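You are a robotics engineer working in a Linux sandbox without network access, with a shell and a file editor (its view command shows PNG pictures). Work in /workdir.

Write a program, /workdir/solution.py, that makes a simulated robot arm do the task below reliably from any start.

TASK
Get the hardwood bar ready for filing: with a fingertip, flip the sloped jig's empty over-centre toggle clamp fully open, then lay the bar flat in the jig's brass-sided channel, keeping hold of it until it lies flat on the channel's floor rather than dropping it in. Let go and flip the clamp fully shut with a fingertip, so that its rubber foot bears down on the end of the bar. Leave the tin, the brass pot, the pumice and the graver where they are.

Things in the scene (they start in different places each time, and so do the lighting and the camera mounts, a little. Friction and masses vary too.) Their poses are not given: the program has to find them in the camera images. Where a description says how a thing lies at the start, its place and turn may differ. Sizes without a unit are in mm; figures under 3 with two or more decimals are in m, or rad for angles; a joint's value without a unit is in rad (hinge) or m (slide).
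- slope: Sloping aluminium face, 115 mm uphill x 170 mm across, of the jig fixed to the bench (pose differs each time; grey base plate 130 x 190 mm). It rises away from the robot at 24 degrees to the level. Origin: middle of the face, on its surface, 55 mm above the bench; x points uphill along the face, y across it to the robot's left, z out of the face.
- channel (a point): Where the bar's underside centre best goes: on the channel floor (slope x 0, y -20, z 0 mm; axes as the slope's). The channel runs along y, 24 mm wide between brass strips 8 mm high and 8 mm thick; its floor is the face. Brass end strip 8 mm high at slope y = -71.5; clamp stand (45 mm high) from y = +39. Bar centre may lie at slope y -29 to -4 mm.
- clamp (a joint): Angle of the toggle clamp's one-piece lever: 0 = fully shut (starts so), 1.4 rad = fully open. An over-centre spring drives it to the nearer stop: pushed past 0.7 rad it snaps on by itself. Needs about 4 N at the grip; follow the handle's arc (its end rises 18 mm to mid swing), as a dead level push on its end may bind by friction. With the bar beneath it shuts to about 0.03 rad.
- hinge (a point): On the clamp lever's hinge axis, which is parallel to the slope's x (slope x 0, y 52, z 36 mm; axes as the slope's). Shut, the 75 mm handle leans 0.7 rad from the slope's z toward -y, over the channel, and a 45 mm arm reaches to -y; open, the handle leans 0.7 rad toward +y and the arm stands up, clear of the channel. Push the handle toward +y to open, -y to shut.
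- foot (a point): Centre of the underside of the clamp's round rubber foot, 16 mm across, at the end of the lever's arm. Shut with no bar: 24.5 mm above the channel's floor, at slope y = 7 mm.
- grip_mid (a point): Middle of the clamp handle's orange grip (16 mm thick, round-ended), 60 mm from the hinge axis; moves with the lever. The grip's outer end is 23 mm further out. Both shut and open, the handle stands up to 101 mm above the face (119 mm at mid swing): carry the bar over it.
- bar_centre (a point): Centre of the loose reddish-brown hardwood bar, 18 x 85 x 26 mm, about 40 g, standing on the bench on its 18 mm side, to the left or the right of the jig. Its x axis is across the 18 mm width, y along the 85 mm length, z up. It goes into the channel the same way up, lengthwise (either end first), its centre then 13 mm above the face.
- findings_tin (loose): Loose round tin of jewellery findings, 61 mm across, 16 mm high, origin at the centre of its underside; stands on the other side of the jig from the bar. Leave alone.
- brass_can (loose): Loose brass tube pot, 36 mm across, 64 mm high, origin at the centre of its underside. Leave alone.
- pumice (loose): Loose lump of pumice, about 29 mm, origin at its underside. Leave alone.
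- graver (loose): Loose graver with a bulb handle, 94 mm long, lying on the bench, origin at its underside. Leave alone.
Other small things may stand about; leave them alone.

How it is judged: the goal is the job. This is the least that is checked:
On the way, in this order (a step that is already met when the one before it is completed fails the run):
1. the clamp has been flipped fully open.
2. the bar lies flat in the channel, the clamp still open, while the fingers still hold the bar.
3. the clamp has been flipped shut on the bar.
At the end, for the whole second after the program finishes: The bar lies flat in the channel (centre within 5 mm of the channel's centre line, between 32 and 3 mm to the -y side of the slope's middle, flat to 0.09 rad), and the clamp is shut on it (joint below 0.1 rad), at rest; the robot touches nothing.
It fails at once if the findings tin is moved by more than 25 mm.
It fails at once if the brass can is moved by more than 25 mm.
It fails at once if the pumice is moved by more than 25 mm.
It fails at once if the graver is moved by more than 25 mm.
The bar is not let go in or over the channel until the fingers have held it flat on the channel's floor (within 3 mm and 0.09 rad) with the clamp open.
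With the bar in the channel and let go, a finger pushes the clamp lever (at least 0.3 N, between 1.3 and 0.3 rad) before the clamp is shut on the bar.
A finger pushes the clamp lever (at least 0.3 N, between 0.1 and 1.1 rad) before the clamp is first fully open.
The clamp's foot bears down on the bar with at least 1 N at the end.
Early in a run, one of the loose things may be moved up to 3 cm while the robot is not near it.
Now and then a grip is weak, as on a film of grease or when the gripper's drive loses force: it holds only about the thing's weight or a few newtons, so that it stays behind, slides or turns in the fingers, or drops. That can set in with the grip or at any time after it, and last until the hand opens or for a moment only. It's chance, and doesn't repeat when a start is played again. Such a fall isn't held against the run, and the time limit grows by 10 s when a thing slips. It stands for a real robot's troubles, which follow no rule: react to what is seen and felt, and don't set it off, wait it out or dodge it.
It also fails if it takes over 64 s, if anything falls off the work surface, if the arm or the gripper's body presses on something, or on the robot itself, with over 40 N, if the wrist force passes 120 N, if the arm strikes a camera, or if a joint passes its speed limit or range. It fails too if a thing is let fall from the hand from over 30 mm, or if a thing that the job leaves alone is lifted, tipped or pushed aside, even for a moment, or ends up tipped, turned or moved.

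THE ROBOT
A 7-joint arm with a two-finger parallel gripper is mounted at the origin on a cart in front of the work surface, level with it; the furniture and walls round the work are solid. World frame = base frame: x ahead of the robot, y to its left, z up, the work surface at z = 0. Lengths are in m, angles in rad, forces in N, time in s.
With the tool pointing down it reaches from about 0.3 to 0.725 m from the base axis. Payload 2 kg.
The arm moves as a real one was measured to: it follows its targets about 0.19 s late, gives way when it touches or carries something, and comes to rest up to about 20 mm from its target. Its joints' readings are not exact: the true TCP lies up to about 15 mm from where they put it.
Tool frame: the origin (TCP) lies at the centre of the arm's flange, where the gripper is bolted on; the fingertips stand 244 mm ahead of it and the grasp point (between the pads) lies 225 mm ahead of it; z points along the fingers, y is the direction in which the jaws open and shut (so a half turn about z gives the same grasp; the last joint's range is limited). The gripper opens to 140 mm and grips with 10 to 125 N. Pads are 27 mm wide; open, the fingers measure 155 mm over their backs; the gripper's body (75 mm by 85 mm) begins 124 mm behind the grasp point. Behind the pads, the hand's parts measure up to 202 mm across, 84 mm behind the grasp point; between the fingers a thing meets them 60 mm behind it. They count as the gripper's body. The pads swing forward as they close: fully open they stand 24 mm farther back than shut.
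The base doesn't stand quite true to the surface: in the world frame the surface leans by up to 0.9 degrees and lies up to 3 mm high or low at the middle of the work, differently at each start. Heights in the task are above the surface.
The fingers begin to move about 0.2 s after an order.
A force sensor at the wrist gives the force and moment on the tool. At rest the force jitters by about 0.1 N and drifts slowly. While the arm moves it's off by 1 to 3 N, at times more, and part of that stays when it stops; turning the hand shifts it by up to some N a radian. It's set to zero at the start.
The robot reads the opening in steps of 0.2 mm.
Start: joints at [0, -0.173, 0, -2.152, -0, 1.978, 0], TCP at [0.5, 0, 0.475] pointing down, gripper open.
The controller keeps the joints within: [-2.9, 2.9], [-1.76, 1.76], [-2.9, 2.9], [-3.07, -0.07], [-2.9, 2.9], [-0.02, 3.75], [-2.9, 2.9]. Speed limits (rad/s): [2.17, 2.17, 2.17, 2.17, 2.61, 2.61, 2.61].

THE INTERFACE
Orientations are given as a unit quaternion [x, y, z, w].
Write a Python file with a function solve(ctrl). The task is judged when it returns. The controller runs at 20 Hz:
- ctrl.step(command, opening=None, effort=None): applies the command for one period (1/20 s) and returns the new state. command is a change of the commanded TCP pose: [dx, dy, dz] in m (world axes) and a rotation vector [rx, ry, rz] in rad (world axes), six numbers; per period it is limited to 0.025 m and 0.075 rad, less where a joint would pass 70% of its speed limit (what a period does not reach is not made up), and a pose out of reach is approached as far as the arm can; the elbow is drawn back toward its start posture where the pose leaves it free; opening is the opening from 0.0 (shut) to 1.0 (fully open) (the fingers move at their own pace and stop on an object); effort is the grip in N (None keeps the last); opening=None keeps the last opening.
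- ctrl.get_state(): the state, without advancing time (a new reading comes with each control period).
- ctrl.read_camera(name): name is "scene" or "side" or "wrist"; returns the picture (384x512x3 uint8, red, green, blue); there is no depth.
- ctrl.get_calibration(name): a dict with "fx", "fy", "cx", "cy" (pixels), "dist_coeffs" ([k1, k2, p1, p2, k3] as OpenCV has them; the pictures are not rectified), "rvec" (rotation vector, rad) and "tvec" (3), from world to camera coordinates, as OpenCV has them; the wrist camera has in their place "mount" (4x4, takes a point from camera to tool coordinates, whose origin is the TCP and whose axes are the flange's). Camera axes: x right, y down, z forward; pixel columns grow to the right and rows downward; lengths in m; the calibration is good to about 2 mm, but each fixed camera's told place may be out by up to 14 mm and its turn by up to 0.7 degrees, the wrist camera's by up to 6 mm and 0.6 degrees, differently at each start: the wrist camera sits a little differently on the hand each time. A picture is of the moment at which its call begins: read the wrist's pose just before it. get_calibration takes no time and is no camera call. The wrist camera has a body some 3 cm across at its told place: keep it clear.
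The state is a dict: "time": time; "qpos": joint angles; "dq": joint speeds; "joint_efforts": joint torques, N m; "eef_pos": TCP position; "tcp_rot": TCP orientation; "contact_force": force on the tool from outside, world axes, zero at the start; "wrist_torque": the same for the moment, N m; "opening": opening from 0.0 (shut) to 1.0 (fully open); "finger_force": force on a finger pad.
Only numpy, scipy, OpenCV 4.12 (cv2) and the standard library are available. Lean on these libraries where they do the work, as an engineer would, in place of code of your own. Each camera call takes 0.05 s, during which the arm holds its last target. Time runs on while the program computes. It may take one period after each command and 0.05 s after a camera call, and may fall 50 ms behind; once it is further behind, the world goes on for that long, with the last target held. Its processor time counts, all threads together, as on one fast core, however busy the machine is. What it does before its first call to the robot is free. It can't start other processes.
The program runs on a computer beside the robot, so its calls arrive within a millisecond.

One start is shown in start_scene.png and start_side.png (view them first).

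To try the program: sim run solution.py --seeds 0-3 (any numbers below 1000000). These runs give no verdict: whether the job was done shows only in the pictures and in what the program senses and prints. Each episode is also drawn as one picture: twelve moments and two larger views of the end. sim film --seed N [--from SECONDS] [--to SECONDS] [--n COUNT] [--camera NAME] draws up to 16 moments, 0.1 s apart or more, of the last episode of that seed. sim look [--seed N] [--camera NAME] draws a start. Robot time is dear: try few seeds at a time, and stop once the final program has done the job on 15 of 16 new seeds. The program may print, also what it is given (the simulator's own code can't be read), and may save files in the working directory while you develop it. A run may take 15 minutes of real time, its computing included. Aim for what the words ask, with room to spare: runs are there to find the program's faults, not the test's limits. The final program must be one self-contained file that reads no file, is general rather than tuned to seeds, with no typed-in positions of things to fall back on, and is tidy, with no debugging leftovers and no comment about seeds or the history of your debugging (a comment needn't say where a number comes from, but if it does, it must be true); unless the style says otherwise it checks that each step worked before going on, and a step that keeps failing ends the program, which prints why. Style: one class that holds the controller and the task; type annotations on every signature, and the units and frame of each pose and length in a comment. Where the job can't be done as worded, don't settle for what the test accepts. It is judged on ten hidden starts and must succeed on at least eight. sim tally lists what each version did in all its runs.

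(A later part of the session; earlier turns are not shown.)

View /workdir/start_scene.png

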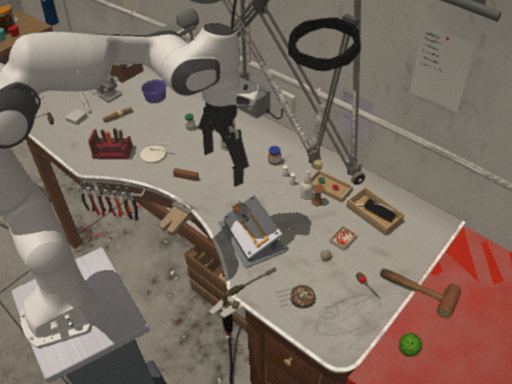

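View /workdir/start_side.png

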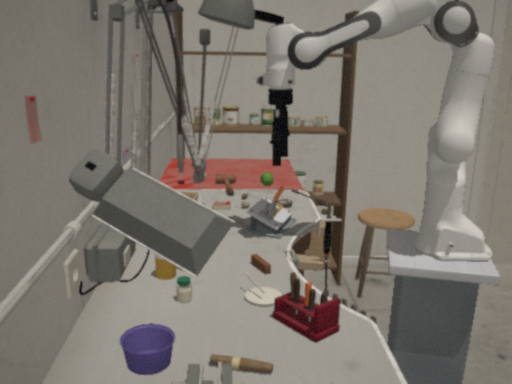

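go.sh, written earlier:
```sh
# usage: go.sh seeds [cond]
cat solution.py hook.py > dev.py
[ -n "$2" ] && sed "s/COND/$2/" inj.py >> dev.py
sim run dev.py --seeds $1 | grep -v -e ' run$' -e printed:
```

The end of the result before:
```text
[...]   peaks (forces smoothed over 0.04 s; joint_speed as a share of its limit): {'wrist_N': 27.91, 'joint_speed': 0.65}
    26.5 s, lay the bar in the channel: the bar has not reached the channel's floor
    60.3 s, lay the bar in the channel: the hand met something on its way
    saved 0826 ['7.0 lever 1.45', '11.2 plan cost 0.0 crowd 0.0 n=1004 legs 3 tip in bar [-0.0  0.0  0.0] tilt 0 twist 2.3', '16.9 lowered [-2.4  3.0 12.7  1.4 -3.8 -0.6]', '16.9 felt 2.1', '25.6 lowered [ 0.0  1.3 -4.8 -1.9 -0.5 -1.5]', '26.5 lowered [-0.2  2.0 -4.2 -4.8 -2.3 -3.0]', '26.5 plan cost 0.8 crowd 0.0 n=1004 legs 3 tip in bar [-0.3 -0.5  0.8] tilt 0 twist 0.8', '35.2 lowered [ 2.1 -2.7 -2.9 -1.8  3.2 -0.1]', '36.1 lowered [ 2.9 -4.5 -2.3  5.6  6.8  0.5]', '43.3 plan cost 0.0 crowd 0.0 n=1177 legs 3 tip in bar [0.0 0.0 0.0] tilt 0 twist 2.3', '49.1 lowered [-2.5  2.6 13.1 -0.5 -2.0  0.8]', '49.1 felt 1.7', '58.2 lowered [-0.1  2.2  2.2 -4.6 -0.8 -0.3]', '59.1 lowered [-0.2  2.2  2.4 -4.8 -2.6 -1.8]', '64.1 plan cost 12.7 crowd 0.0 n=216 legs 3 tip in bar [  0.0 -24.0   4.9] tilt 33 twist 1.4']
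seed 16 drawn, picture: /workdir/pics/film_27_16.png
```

```bash
cd /workdir && cat solution.py
```

```bash
cd /workdir && cat hook.py inj.py go.sh show.py; for k in 5214 0826 1424 1574 1793; do echo == $k; cat d/l_$k.txt; done; sim tally
```

```text
"""Open the jig's toggle clamp, lay the hardwood bar in its channel, and shut the clamp on it.

Units are m, rad, N and s; picture coordinates are pixels. A pose is a 4x4 matrix that takes
points from a thing's own frame to the frame named in the comment. Frames:
  world  the robot's base frame, as the joint readings give it
  tool   the flange's frame: z along the fingers, y the way the jaws move
  tip    the tool frame moved forward to the shut fingertips
  slope  the middle of the jig's face: x uphill, y along the channel, z out of the face
  bar    the bar's centre: x across its width, y along its length, z up its height

The wrist camera is first calibrated against the fingers. The jig and the bar are then measured
with it from close by, so that the errors of the joint readings largely cancel.
"""
from collections import deque, namedtuple
from itertools import product
from typing import Any, Callable, Iterator, Optional, Sequence

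import cv2
import numpy as np
from scipy.optimize import least_squares
from scipy.spatial import Delaunay, KDTree
from scipy.spatial.transform import Rotation

Array = np.ndarray

# The arm.
PERIOD = 0.05  # s
LAG_PERIODS = 5  # by which the arm trails its target
TRIM_LIMIT = np.array([0.025] * 3 + [0.06] * 3)  # m and rad, world axes
# Lamps hang over the back of the bench, so the higher the flange is, the less far it may go.
FLANGE_HEIGHTS, FLANGE_REACHES = (0.30, 0.41), (0.68, 0.56)  # m, world z and x

# The hand (m, tool frame).
TIP_AHEAD = 0.244
FULL_GAP = 0.140
PAD_WIDTH, PAD_THICKNESS = 0.027, 0.0075
PAD_SIZE = np.array([0.026, 0.0069, 0.065])  # as a pad's outline shows in pictures
PAD_SETBACK = 0.0243  # of the fully open pads
GRIP_FORCE = 40.0  # N

# The jig (m and rad, slope frame unless noted).
SLOPE_TILT = np.radians(24.0)  # to the bench
SLOPE_HEIGHT = 0.055  # of the slope's origin above the bench
STRIP_HEIGHT = 0.008
HINGE = np.array([0.0, 0.052, 0.036])
HANDLE_LENGTH = 0.075  # from the hinge to the centre of the grip's round end
GRIP_RADIUS = 0.008
LEVER_SHUT, LEVER_UPRIGHT, LEVER_OPEN = 0.0, 0.7, 1.4
OVER_HANDLE = 0.145  # a fingertip height at which a carried bar clears the handle
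SCREWS = np.array(
    [[x, y, 0.003] for x in (-0.047, 0.047) for y in (-0.076, 0.076)]  # on the face
    + [[x, y, 0.0082] for x in (-0.0163, 0.0163) for y in (-0.0628, 0.0183)]  # on the strips
    + [[-0.0716, y, -0.0175] for y in (-0.0852, 0.0852)])  # on the base plate

# The bar (m).
BAR_SIZE = np.array([0.018, 0.085, 0.026])  # bar frame
BAR_OUTLINE = BAR_SIZE - 0.0005  # as its rounded edges show in pictures
BAR_SEAT = np.array([0.0, -0.019, 0.013])  # where its centre goes, slope frame

# Fixed poses and shapes.
TIP = np.array([[1, 0, 0, 0], [0, 1, 0, 0], [0, 0, 1, TIP_AHEAD], [0, 0, 0, 1]])  # tool frame
# The tip pointing down a thing's z axis, in that thing's frame: jaws along its y, or its x.
JAWS_ALONG_Y = np.diag([1.0, -1.0, -1.0, 1.0])
JAWS_ALONG_X = JAWS_ALONG_Y[:, [1, 0, 2, 3]] * [-1, 1, 1, 1]
SPHERE = np.array([p / np.linalg.norm(p) for p in product((-1, 0, 1), repeat=3) if any(p)])

# A rectified picture. matrix: 3x4, world (m) to pixels; eye: the camera's centre (m, world);
# rgb: white-balanced; red, yellow: log(R/G), log(G/B); blocked: 1 where it is to be ignored.
View = namedtuple("View", "matrix eye rgb red yellow blocked")
# Points (m, a thing's own frame) that were seen at the pixels, measured along the unit normals.
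Sighting = namedtuple("Sighting", "view points pixels normals")
# A way the bar may lie. plane: a pose (world) whose xy plane holds its centre; extent: how far
# (m) from the origin, along x and y; roll: its turn (rad) about its length.
Rest = namedtuple("Rest", "plane extent roll")


# ---------------------------------------------------------------- geometry

def make_pose(position: Sequence[float] = (0, 0, 0), turn: Sequence[float] = (0, 0, 0)) -> Array:
    """Pose from a position (m) and a rotation vector (rad), both in the parent frame."""
    pose = np.eye(4)
    pose[:3, :3] = cv2.Rodrigues(np.asarray(turn, float))[0]
    pose[:3, 3] = position
    return pose


def transform(pose: Array, points: Array) -> Array:
    """Points (m) taken from the pose's own frame to its parent frame."""
    return points @ pose[:3, :3].T + pose[:3, 3]


def difference(pose: Array, origin: Array) -> Array:
    """Shift (m) and rotation vector (rad) from origin to pose, in their parent frame."""
    turn = Rotation.from_matrix(pose[:3, :3] @ origin[:3, :3].T).as_rotvec()
    return np.r_[pose[:3, 3] - origin[:3, 3], turn]


def displaced(pose: Array, change: Array) -> Array:
    """The pose shifted (m) and turned about its own origin (rad), along the parent's axes."""
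    result = make_pose(pose[:3, 3] + change[:3], change[3:])
    result[:3, :3] = result[:3, :3] @ pose[:3, :3]
    return result


def raised(pose: Array, rise: float) -> Array:
    """The pose (world) moved straight up by rise (m)."""
    return make_pose((0, 0, rise)) @ pose


def heading(tip: Array) -> Array:
    """A tip pose (world) as position (m), tilt from straight down about x and y, and yaw (rad).

    The yaw is kept within a half turn of the arm's azimuth, as the last joint's range demands.
    """
    tilt = Rotation.align_vectors([tip[:3, 2]], [[0, 0, -1]])[0]
    level = tilt.as_matrix().T @ tip[:3, :3]
    azimuth = np.arctan2(tip[1, 3], tip[0, 3])
    twist = (np.arctan2(level[1, 0], level[0, 0]) - azimuth + np.pi) % (2 * np.pi) - np.pi
    return np.r_[tip[:3, 3], tilt.as_rotvec()[:2], azimuth + twist]


def from_heading(values: Sequence[float]) -> Array:
    """The tip pose (world) for the six numbers that heading gives."""
    tilted = make_pose(values[:3], (values[3], values[4], 0))
    return tilted @ make_pose(turn=(0, 0, values[5])) @ JAWS_ALONG_Y


def wrist_twist(tip: Array) -> float:
    """Roughly how far (rad) the last joint is from mid range at a tip pose (world)."""
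    return abs(heading(tip)[5] - np.arctan2(tip[1, 3], tip[0, 3]))


def tucked(tip: Array) -> Array:
    """The tip pose (world), leant about the fingertips if the flange would be among the lamps."""
    back = -TIP_AHEAD * tip[:3, 2]
    reach = np.interp(tip[2, 3] + back[2], FLANGE_HEIGHTS, FLANGE_REACHES)
    allowed = np.arcsin(np.clip((reach - tip[0, 3]) / np.hypot(back[0], back[2]), -1, 1))
    return displaced(tip, np.array([0, 0, 0, 0, min(allowed - np.arctan2(back[0], back[2]), 0), 0]))


def box_corners(size: Array) -> Array:
    """Corners (m) of a box centred on its own frame."""
    return np.array(list(product((-0.5, 0.5), repeat=3))) * size


def pad_setback(gap: float) -> float:
    """How far (m) the fingertips stand behind the tip frame with the jaws gap (m) apart."""
    return PAD_SETBACK * (max(gap, 0.0) / FULL_GAP) ** 2.3


def pad_pose(side: int, gap: float) -> Array:
    """Pose (tool frame) of the centre of the pad on the +y or -y side, jaws gap (m) apart."""
    ahead = TIP_AHEAD - pad_setback(gap) - PAD_SIZE[2] / 2
    return make_pose((0, side * (gap + PAD_THICKNESS) / 2, ahead))


def handle_point(angle: float, radius: float) -> Array:
    """Point (m, slope frame) on the handle's axis, radius (m) out, at a lever angle (rad)."""
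    lean = angle - LEVER_UPRIGHT
    return HINGE + radius * np.array([0.0, np.sin(lean), np.cos(lean)])


def levelled(bar: Array) -> Array:
    """The upright, level pose (world) at the place and along the length of the bar's pose."""
    return make_pose(bar[:3, 3], (0, 0, np.arctan2(-bar[0, 1], bar[1, 1])))


def top_up(bar: Array) -> tuple[Array, bool]:
    """The bar's pose (world) rolled until z is its uppermost face; whether it is on its side."""
    rolls = [bar @ make_pose(turn=(0, quarter * np.pi / 2, 0)) for quarter in range(4)]
    best = int(np.argmax([roll[2, 2] for roll in rolls]))
    return rolls[best], best % 2 == 1


# ---------------------------------------------------------------- pictures

def make_view(picture: Array, calibration: dict, camera: Array) -> View:
    """Rectify and white-balance a picture taken by a camera at the given pose (world)."""
    lens = np.array([[calibration["fx"], 0, calibration["cx"]],
                     [0, calibration["fy"], calibration["cy"]], [0, 0, 1]])
    rgb = cv2.undistort(picture, lens, np.asarray(calibration["dist_coeffs"])).astype(np.float32)
    sample = rgb[::6, ::6].reshape(-1, 3) + 1
    sample = sample[sample[:, 1] >= np.median(sample[:, 1])]
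    rgb /= np.median(sample / sample[:, 1:2], axis=0)
    logs = cv2.log(cv2.GaussianBlur(rgb, (0, 0), 0.6) + 6)
    return View(lens @ np.linalg.inv(camera)[:3], camera[:3, 3], rgb, logs[..., 0] - logs[..., 1],
                logs[..., 1] - logs[..., 2], np.zeros(picture.shape[:2], np.float32))


def project(view: View, points: Array) -> Array:
    """Pixels of points (m, world)."""
    rays = points @ view.matrix[:, :3].T + view.matrix[:, 3]
    return rays[..., :2] / rays[..., 2:]


def cast(view: View, pixel: Array, plane: Array) -> Array:
    """Point (m, world) seen at the pixel on the xy plane of a pose (world)."""
    ray = np.linalg.solve(view.matrix[:, :3], np.r_[pixel, 1.0])
    return view.eye + ray * ((plane[:3, 3] - view.eye) @ plane[:3, 2]) / (ray @ plane[:3, 2])


def read(image: Array, pixels: Array, outside: float = 0.0) -> Array:
    """The image's interpolated values at an (n, m, 2) array of pixels."""
    return cv2.remap(image, pixels.astype(np.float32), None, cv2.INTER_LINEAR,
                     borderMode=cv2.BORDER_CONSTANT, borderValue=outside)


def paint(image: Array, pixels: Array) -> Array:
    """Set the convex hull of the pixels to 1."""
    hull = cv2.convexHull(np.round(pixels * 16).astype(np.int32))
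    return cv2.fillConvexPoly(image, hull, 1, shift=4)


def block_hand(view: View, tool: Array, gap: float) -> None:
    """Mark where the fingers hide the scene; tool is a pose (world), gap the opening (m)."""
    for side in (-1, 1):
        pad = tool @ pad_pose(side, gap)
        paint(view.blocked, project(view, transform(pad, box_corners(PAD_SIZE + 0.002))))
        knuckle = transform(pad @ make_pose((0, side * 0.017, -0.036)),
                            box_corners(np.array([0.032, 0.034, 0.028])))
        root = transform(tool @ make_pose((0, side * 0.043, 0.09)),
                         box_corners(np.array([0.04, 0.064, 0.01])))
        paint(view.blocked, project(view, np.r_[knuckle, root]))
    palm = transform(tool @ make_pose((0, 0, 0.085)), box_corners(np.array([0.06, 0.09, 0.02])))
    paint(view.blocked, project(view, palm))


def outline(view: View, pose: Array, size: Array) -> tuple[Array, Array]:
    """Points (m, box frame) along the outline of a box at a pose (world), and outward normals."""
    corners = box_corners(size)
    pixels = project(view, transform(pose, corners))
    ring = cv2.convexHull(pixels.astype(np.float32), returnPoints=False).ravel()
    points, normals = [], []
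    for first, second in zip(ring, np.roll(ring, -1)):
        along = pixels[second] - pixels[first]
        length = np.linalg.norm(along)
        if length > 6:
            shares = np.linspace(2.5 / length, 1 - 2.5 / length, int(np.clip(length / 3, 2, 24)))
            points.append(corners[first] + np.outer(shares, corners[second] - corners[first]))
            normals.append(np.tile([along[1] / length, -along[0] / length], (len(shares), 1)))
    return np.concatenate(points), np.concatenate(normals)


def sight_edges(view: View, image: Array, pose: Array, points: Array, normals: Array,
                reach: float, least_drop: float) -> Sighting:
    """Where the image falls most steeply outward, within reach (pixels) of each outline point.

    The points (m) are in the frame of the thing, whose expected pose (world) is given.
    """
    steps = np.arange(-reach - 1.25, reach + 1.26, 0.5)
    pixels = project(view, transform(pose, points))
    lines = pixels[:, None] + normals[:, None] * steps[:, None]
    profile = read(image, lines)
    drop = profile[:, :-3] - profile[:, 3:]
    drop[read(view.blocked, lines + 1.5 * normals[:, None], 1.0)[:, 3:] > 0] = -np.inf
    drop[read(view.blocked, lines, 1.0)[:, :-3] > 0] = -np.inf
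    best = drop[:, 1:-1].argmax(axis=1) + 1
    before, peak, after = (drop[np.arange(len(best)), best + k] for k in (-1, 0, 1))
    good = (peak > least_drop) & (peak >= np.maximum(before, after)) & np.isfinite(before + after)
    before, peak, after = before[good], peak[good], after[good]
    offset = steps[best[good]] + 0.75 + 0.25 * (after - before) / (2 * peak - before - after + 1e-6)
    return Sighting(view, points[good], pixels[good] + normals[good] * offset[:, None],
                    normals[good])


def misfit(pose: Array, sightings: Sequence[Sighting]) -> Array:
    """How far (pixels) each sighting lies from the thing at a pose (world)."""
    return np.concatenate([
        ((project(s.view, transform(pose, s.points)) - s.pixels) * s.normals).sum(axis=1)
        for s in sightings])


def fit_pose(prior: Array, spread: Sequence[float], start: Array, sightings: Sequence[Sighting],
             noise: float) -> Array:
    """The pose (world) that best explains the sightings, each good to noise (pixels).

    prior and start are poses (world); spread holds the prior's standard deviations along (m)
    and about (rad) its own axes.
    """
    first = difference(np.linalg.inv(prior) @ start, np.eye(4)) / spread

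    def pose_at(step: Array) -> Array:
        change = (first + step) * spread
        return prior @ make_pose(change[:3], change[3:])

    def residuals(step: Array) -> Array:
        errors = misfit(pose_at(step), sightings) / noise
        softened = errors / (1 + errors ** 2 / 4) ** 0.35  # so that outliers count for little
        return np.r_[softened, first + step]

    return pose_at(least_squares(residuals, np.zeros(6), ftol=1e-3, max_nfev=20).x)


# ---------------------------------------------------------------- seeing the fingers

def fit_mount(view: View, mount: Array) -> Optional[Array]:
    """The wrist camera's true pose (tool frame), given its told one, from the fully open pads.

    The view is in the camera's own frame.
    """
    told = np.linalg.inv(mount)  # the tool, camera frame
    grey = view.rgb.mean(axis=2)
    dark = -cv2.log(grey + 15)
    points, normals = [], []
    for side in (-1, 1):
        pad = told @ pad_pose(side, FULL_GAP)
        rim, outward = outline(view, pad, PAD_SIZE)
        near_tip = rim[:, 2] > 0.0
        points.append(transform(pad, rim[near_tip]))
        normals.append(outward[near_tip])
    points, normals = np.concatenate(points), np.concatenate(normals)
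    pixels = project(view, points) + np.array(list(product(range(-18, 19), repeat=2)))[:, None]
    contrast = read(dark, pixels - 2.5 * normals) - read(dark, pixels + 2.5 * normals)
    best = np.minimum(contrast, 0.6).sum(axis=1).argmax()
    sighting = Sighting(view, points, pixels[best], normals)
    spread = (0.004,) * 6
    error = fit_pose(np.eye(4), spread, np.eye(4), [sighting], 1.0)
< truncated lines 318-913 >
... < 0.06:
                break
        start, inward = self.goal, -np.sign(self.goal[1, 3])
        for step in ((-0.045, 0.025 * inward, 0), (0, 0.05 * inward, 0)):  # m, world axes
            self.move(make_pose(step) @ start)
            self.settle(0.015)
            views.append(self.look_for_wood())
        fits = [refine_bar(views, bar, (0.012, 0.012, 0.008, 0.002, 0.002, 0.2))
                for _, bar in found[:len(self.rests())]]
        score, bar = max(fits, key=lambda fit: fit[0])
        if self.home is not None:  # after a fall it may lie propped up at any tilt
            fits = [refine_bar(views, flat, (0.015, 0.015, 0.015, 0.2, 0.2, 0.2)) for _, flat in fits]
            propped = max(fits, key=lambda fit: fit[0])
            if propped[0] > score + 0.035:
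                score, bar = propped
        if score < 0.6:
            return None
        points = np.r_[find_obstacles(views, bar, self.slope[2, 3] - SLOPE_HEIGHT), self.bumps,
                       transform(self.slope, open_jig_points())]
        above = transform(np.linalg.inv(top_up(bar)[0]), points)[:, 2] > 0.004
        self.obstacles = points[above]
        return bar

    def leads(self) -> Iterator[Array]:
        """Rough poses (world) over which to look for the bar, the likeliest first."""
        hint, views, self.hint, self.start_views = self.hint, self.start_views, None, []
        if hint is not None:
            yield hint
        found = [entry for view in views or [self.look("scene")]
                 for entry in find_bars(view, self.rests())]
        yield from (bar for score, bar in sorted(found, key=lambda entry: -entry[0])[:1] if score > 0.55)
        if self.home is not None:
            yield from (self.slope @ make_pose((-0.06, 0, 0), (0, 0, np.pi / 2)), self.home)
        for side in (1, -1):  # of the jig
            yield make_pose(self.slope[:3, 3] + [-0.06, side * 0.28, 0], (0, 0, np.pi / 2))

    def find_bar(self) -> Array:
        """Pose (world) of the bar, with the hand left above it."""
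        self.withdraw()
        for lead in self.leads():
            bar = self.measure_bar(lead)
            if bar is not None:
                return bar
        raise RuntimeError("the bar is not in sight")

    # ------------------------------------------------------------ handling the bar

    def close_on(self, bar: Array, width: float) -> None:
        """Grip the bar, which is at a pose (world) and width (m) across between the jaws."""
        held = np.linalg.inv(self.tip()) @ bar
        self.set_jaws(0.0)
        if abs(self.gap() - width) > 0.0055 or self.state["finger_force"] < 1.0:
            self.set_jaws(width + 0.026)
            self.hint = bar
            raise RuntimeError("the fingers got no proper grip on the bar")
        self.held = held

    def let_go(self, width: float) -> None:
        """Open the jaws just clear of the bar, which is width (m) across."""
        self.hint, self.held = self.tip() @ self.held, None
        self.set_jaws(width + 0.024)

    def pick_up(self, bar: Array, height: float) -> None:
        """Come down from a height (m, world), grip the bar at a pose (world) across, and lift it.

        The grip is upright and central if there is room, else nearer one end and leaning away.
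        """
        top, on_side = top_up(bar)
        width = BAR_SIZE[2 if on_side else 0]
        grips = [(0.0, self.grasp_pose(top) @ make_pose((0, 0, -0.002 * on_side)))]
        for spin, along, lean in product((0, np.pi), (0.012, 0.024), np.radians([0, 12, 24, 34])):
            rise = 0.002 * on_side + 0.9 * PAD_WIDTH / 2 * np.sin(lean)  # m: for the pads' low corner
            tip = top @ make_pose(turn=(0, 0, spin)) @ make_pose((0, along, rise), (-lean, 0, 0))
            grips.append((0.004 + 0.1 * along + 0.015 * lean, tip @ JAWS_ALONG_X))
        _, route = plan_route(grips, bar, width + 0.028, self.obstacles, height)
        self.wanted_gap = width + 0.028
        self.approach(route)
        grip = np.linalg.inv(bar) @ route[-1]  # tip pose, bar frame
        bar = self.measure_closely(bar)
        self.descend(bar @ grip, 0.035)
        if top[2, 2] > 0.995:
            bar = raised(bar, self.feel_bench(bar[2, 3] - BAR_SIZE[0 if on_side else 2] / 2))
            self.move(bar @ grip)
        self.settle(0.002)
        self.close_on(bar, width)
        # The pads have centred the bar and squared it, all but its pitch about the jaws' axis.
        offset = difference(self.held @ grip, np.eye(4)) * [1, 0, 1, 0, 1, 0]
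        self.held = make_pose(offset[:3], offset[3:]) @ np.linalg.inv(grip)
        if not on_side:
            _, seen = refine_bar([self.look_for_wood()], self.tip() @ self.held,
                                 (0.001, 0.003, 0.0005, 0.005, 0.003, 0.008))
            self.held = np.linalg.inv(self.tip()) @ seen
        self.withdraw()

    def feel_bench(self, expected: float) -> float:
        """Touch the bench with the fingertips; how far (m) it lies above a height (m, world)."""
        self.lower(self.goal, -self.goal[:3, 2], 3.0)
        corners = box_corners(np.array([PAD_WIDTH, self.gap() + 2 * PAD_THICKNESS, 0]))
        felt = transform(self.tip(), corners - [0, 0, pad_setback(self.gap())])[:, 2].min()
        return felt - expected if abs(felt - expected) < 0.009 else 0.0  # else it was some small thing

    def measure_closely(self, bar: Array) -> Array:
        """Pose (world) of the bar just beyond the fingers, given a nearly right one (world)."""
        score, bar = refine_bar([self.look_for_wood()], bar, (0.006, 0.006, 0.005, 0.002, 0.002, 0.05))
        if score < 0.6:
            raise RuntimeError("the bar does not show between the fingers")
        return bar

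    def check_hold(self, view: View) -> None:
        """Check in a wrist view that the bar has not slid or turned in the fingers."""
        bar = self.tip() @ self.held
        score, seen = refine_bar([view], bar, (0.001, 0.005, 0.004, 0.1, 0.005, 0.01))
        points, normals = outline(view, seen, BAR_SIZE)
        pixels = project(view, transform(seen, points))
        visible = read(view.blocked, pixels[None], 1.0)[0] == 0
        shift = abs(misfit(bar, [Sighting(view, points, pixels, normals)]))[visible]  # pixels
        if score < 0.65 or np.sum(shift > 3.0) > 3:
            raise RuntimeError("the bar has shifted in the fingers")

    def press_flat(self, target: Array, up: Array, gate: Optional[float] = None) -> None:
        """Lower the bar until it touches, then press it flat. The arguments are as for lower."""
        self.lower(target, up, 3.5, gate)
        self.lower(target, up, 9.0)

    def put_back(self) -> None:
        """Set the held bar down on the bench where it first stood."""
        top, on_side = top_up(self.tip() @ self.held)
        grip = np.linalg.inv(top) @ self.tip()  # tip pose, in the frame of the bar rolled top up
        width = BAR_SIZE[2 if on_side else 0]
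        place = raised(top_up(self.home)[0], (BAR_SIZE[0] - width) / 2)
        grips = [(0.001 * wrist_twist(tip), tip)
                 for tip in (place @ make_pose(turn=(0, 0, spin)) @ grip for spin in (0, np.pi))]
        _, route = plan_route(grips, place, width + 0.024, self.home_obstacles, self.travel_height())
        self.approach(route)
        self.trail.append(self.goal)
        self.press_flat(route[-1], -route[-1][:3, 2])
        self.let_go(width)

    def clear_height(self, bar: Array) -> float:
        """Height (m, world) at which the hand can turn over the clutter round a pose (world)."""
        near = np.linalg.norm(self.obstacles[:, :2] - bar[:2, 3], axis=1) < 0.16
        return min(np.max(self.obstacles[near, 2], initial=bar[2, 3] + 0.03) + 0.03, self.travel_height())

    def plan_roll(self, bar: Array) -> tuple[float, list[Array], list[Array]]:
        """Cost (m) and the two routes to stand up the bar, on its side at a pose (world).

        It is gripped by its ends with the hand leaning one way, and set down leaning the other,
        where it lies or, if that is not on the bench, where it first stood.
        """
        top, lean, gap = top_up(bar)[0], np.radians(39.0), BAR_SIZE[1] + 0.026
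        if top[2, 2] > 0.995:
            place, clutter, height = raised(top, 0.006), self.obstacles, self.clear_height(bar)
        else:
            place, clutter, height = raised(self.home, 0.002), self.home_obstacles, self.travel_height()

        def end_grip(side: int, spin: float) -> Array:
            """Tip pose, in the frame of the bar rolled top up, that holds it by its ends."""
            return (make_pose(turn=(0, side * lean, 0))
                    @ make_pose((0, 0, 0.004 - pad_setback(BAR_SIZE[1])), (0, 0, spin)) @ JAWS_ALONG_Y)

        plans = []
        for side, spin in product((-1, 1), (0, np.pi)):
            take = top @ end_grip(side, spin)
            leaves = []
            for yaw in np.radians(np.arange(-180, 180, 45)):
                leave = place @ make_pose(turn=(0, 0, yaw)) @ end_grip(-side, spin)
                turning = abs(heading(leave)[5] - heading(take)[5])
                leaves.append((0.006 * abs(np.sin(yaw)) + 0.002 * turning, leave))
            turning = abs(heading(take)[5] - heading(self.goal)[5])
            out_cost, out = plan_route([(0.002 * turning, take)], bar, gap, self.obstacles, height)
            back_cost, back = plan_route(leaves, place, gap, clutter, height)
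            plans.append((out_cost + back_cost, out, back))
        return min(plans, key=lambda plan: plan[0])

    def stand_up(self, bar: Array, out: Sequence[Array], back: Sequence[Array]) -> Array:
        """Roll the bar at a pose (world) upright by the routes from plan_roll; its new pose (world)."""
        self.wanted_gap = BAR_SIZE[1] + 0.026
        self.approach(out)
        seen = self.measure_closely(bar)
        self.descend(make_pose(seen[:3, 3] - bar[:3, 3]) @ out[-1], 0.04)
        self.settle(0.003)
        self.close_on(seen, BAR_SIZE[1])
        self.withdraw()
        self.approach(back)
        self.descend(back[-1] @ make_pose((0, 0, -0.016)), 0.04)
        self.lower(back[-1], -back[-1][:3, 2], 3.0)
        self.let_go(BAR_SIZE[1])
        self.withdraw()
        return raised(levelled(self.hint), -0.002)

    def fetch_upright(self) -> None:
        """End with the bar gripped the right way up, standing it up first if it has fallen."""
        for _ in range(3):
            self.hint = bar = self.find_bar()
            if self.home is None:
                self.home, self.home_obstacles = bar, self.obstacles
            top, on_side = top_up(bar)
            if top[2, 2] < 0.65:
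                raise RuntimeError("the bar lies too steeply to be gripped")
            if not on_side:
                self.pick_up(bar, self.travel_height())
                return
            cost, out, back = self.plan_roll(bar)
            if cost > 0.035:  # its ends are hemmed in
                self.pick_up(bar, self.travel_height())
                self.put_back()
                continue
            bar = self.stand_up(bar, out, back)
            if top[2, 2] > 0.995:
                self.pick_up(bar, self.clear_height(bar))
                return
        raise RuntimeError("the bar will not stand up")

    def seat_pose(self, height: float = 0.0) -> Array:
        """Tip pose (world) that holds the bar height (m) above its seat in the channel.

        The wrist camera goes away from the clamp, unless the hand is off centre: then that does.
        """
        grip = top_up(self.tip() @ self.held)[0]
        grip = np.linalg.inv(grip) @ self.tip()  # tip pose, bar frame
        off_centre = (grip @ np.linalg.inv(TIP))[1, 3]
        end_for_end = off_centre > 0 if abs(off_centre) > 0.008 else grip[1, 0] < 0
        return self.slope @ make_pose(BAR_SEAT + [0, 0, height], (0, 0, np.pi * end_for_end)) @ grip

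    def inspect_hold(self) -> None:
        """Measure the jig again, and check the bar in the fingers."""
        view = self.look_for_wood()
        self.track_jig(view)
        self.check_hold(view)

    def check_seated(self) -> None:
        """Check, from above the jig, that the released bar lies in the channel."""
        score, bar = refine_bar([self.look_for_wood()], self.slope @ make_pose(BAR_SEAT),
                                (0.004, 0.006, 0.002, 0.02, 0.02, 0.05))
        error = difference(np.linalg.inv(self.slope) @ bar, make_pose(BAR_SEAT))
        if score < 0.65 or abs(error[0]) > 0.0045 or abs(error[1]) > 0.011 or abs(error[5]) > 0.09:
            raise RuntimeError("the bar does not lie in the channel")

    def load_bar(self) -> None:
        """Fetch the bar, hold it flat on the channel's floor, and let go."""
        if self.held is not None:
            self.put_back()
        self.fetch_upright()
        self.check_hold(self.look_for_wood())
        self.travel(self.seat_pose(OVER_HANDLE - BAR_SEAT[2]))
        self.settle(0.008)
        self.inspect_hold()
        self.descend(self.seat_pose(0.032))
        self.settle(0.003)
        self.inspect_hold()
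        self.trail.append(self.goal)
        self.press_flat(self.seat_pose(), self.slope[:3, 2], STRIP_HEIGHT + 0.003)
        self.track_jig(self.look_for_wood())
        error = transform(np.linalg.inv(self.slope) @ self.tip(), self.held[:3, 3]) - BAR_SEAT
        if error[2] > 0.004 or abs(error[0]) > 0.004:
            raise RuntimeError("the bar has not reached the channel's floor")
        self.let_go(BAR_SIZE[0])
        self.withdraw()
        self.wanted_gap = 0.0
        self.track_jig(self.view_jig(0.09))
        self.check_seated()

    # ------------------------------------------------------------ the sequence

    def attempt(self, name: str, step: Callable[[], None], tries: int) -> bool:
        """Run a step until it works, at most tries times, printing why each try failed."""
        for _ in range(tries):
            try:
                step()
                return True
            except RuntimeError as reason:
                print(f"{self.state['time']:.1f} s, {name}: {reason}")
        print(f"Giving up: could not {name}.")
        return False

    def run(self) -> None:
        """Do the job, stopping at a step that keeps failing."""
        steps = (("calibrate the wrist camera", self.calibrate_camera, 3),
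                 ("find the jig", self.spot_jig, 1),
                 ("measure the jig", self.survey_jig, 3),
                 ("open the clamp", lambda: self.flip_clamp(LEVER_OPEN), 3),
                 ("lay the bar in the channel", self.load_bar, 5),
                 ("shut the clamp", lambda: self.flip_clamp(LEVER_SHUT), 3),
                 ("confirm the result", self.check_seated, 2))
        if all(self.attempt(*step) for step in steps):
            print("The bar is clamped in the channel.")


def solve(ctrl: Any) -> None:
    """Entry point."""
    BarClamper(ctrl).run()
```

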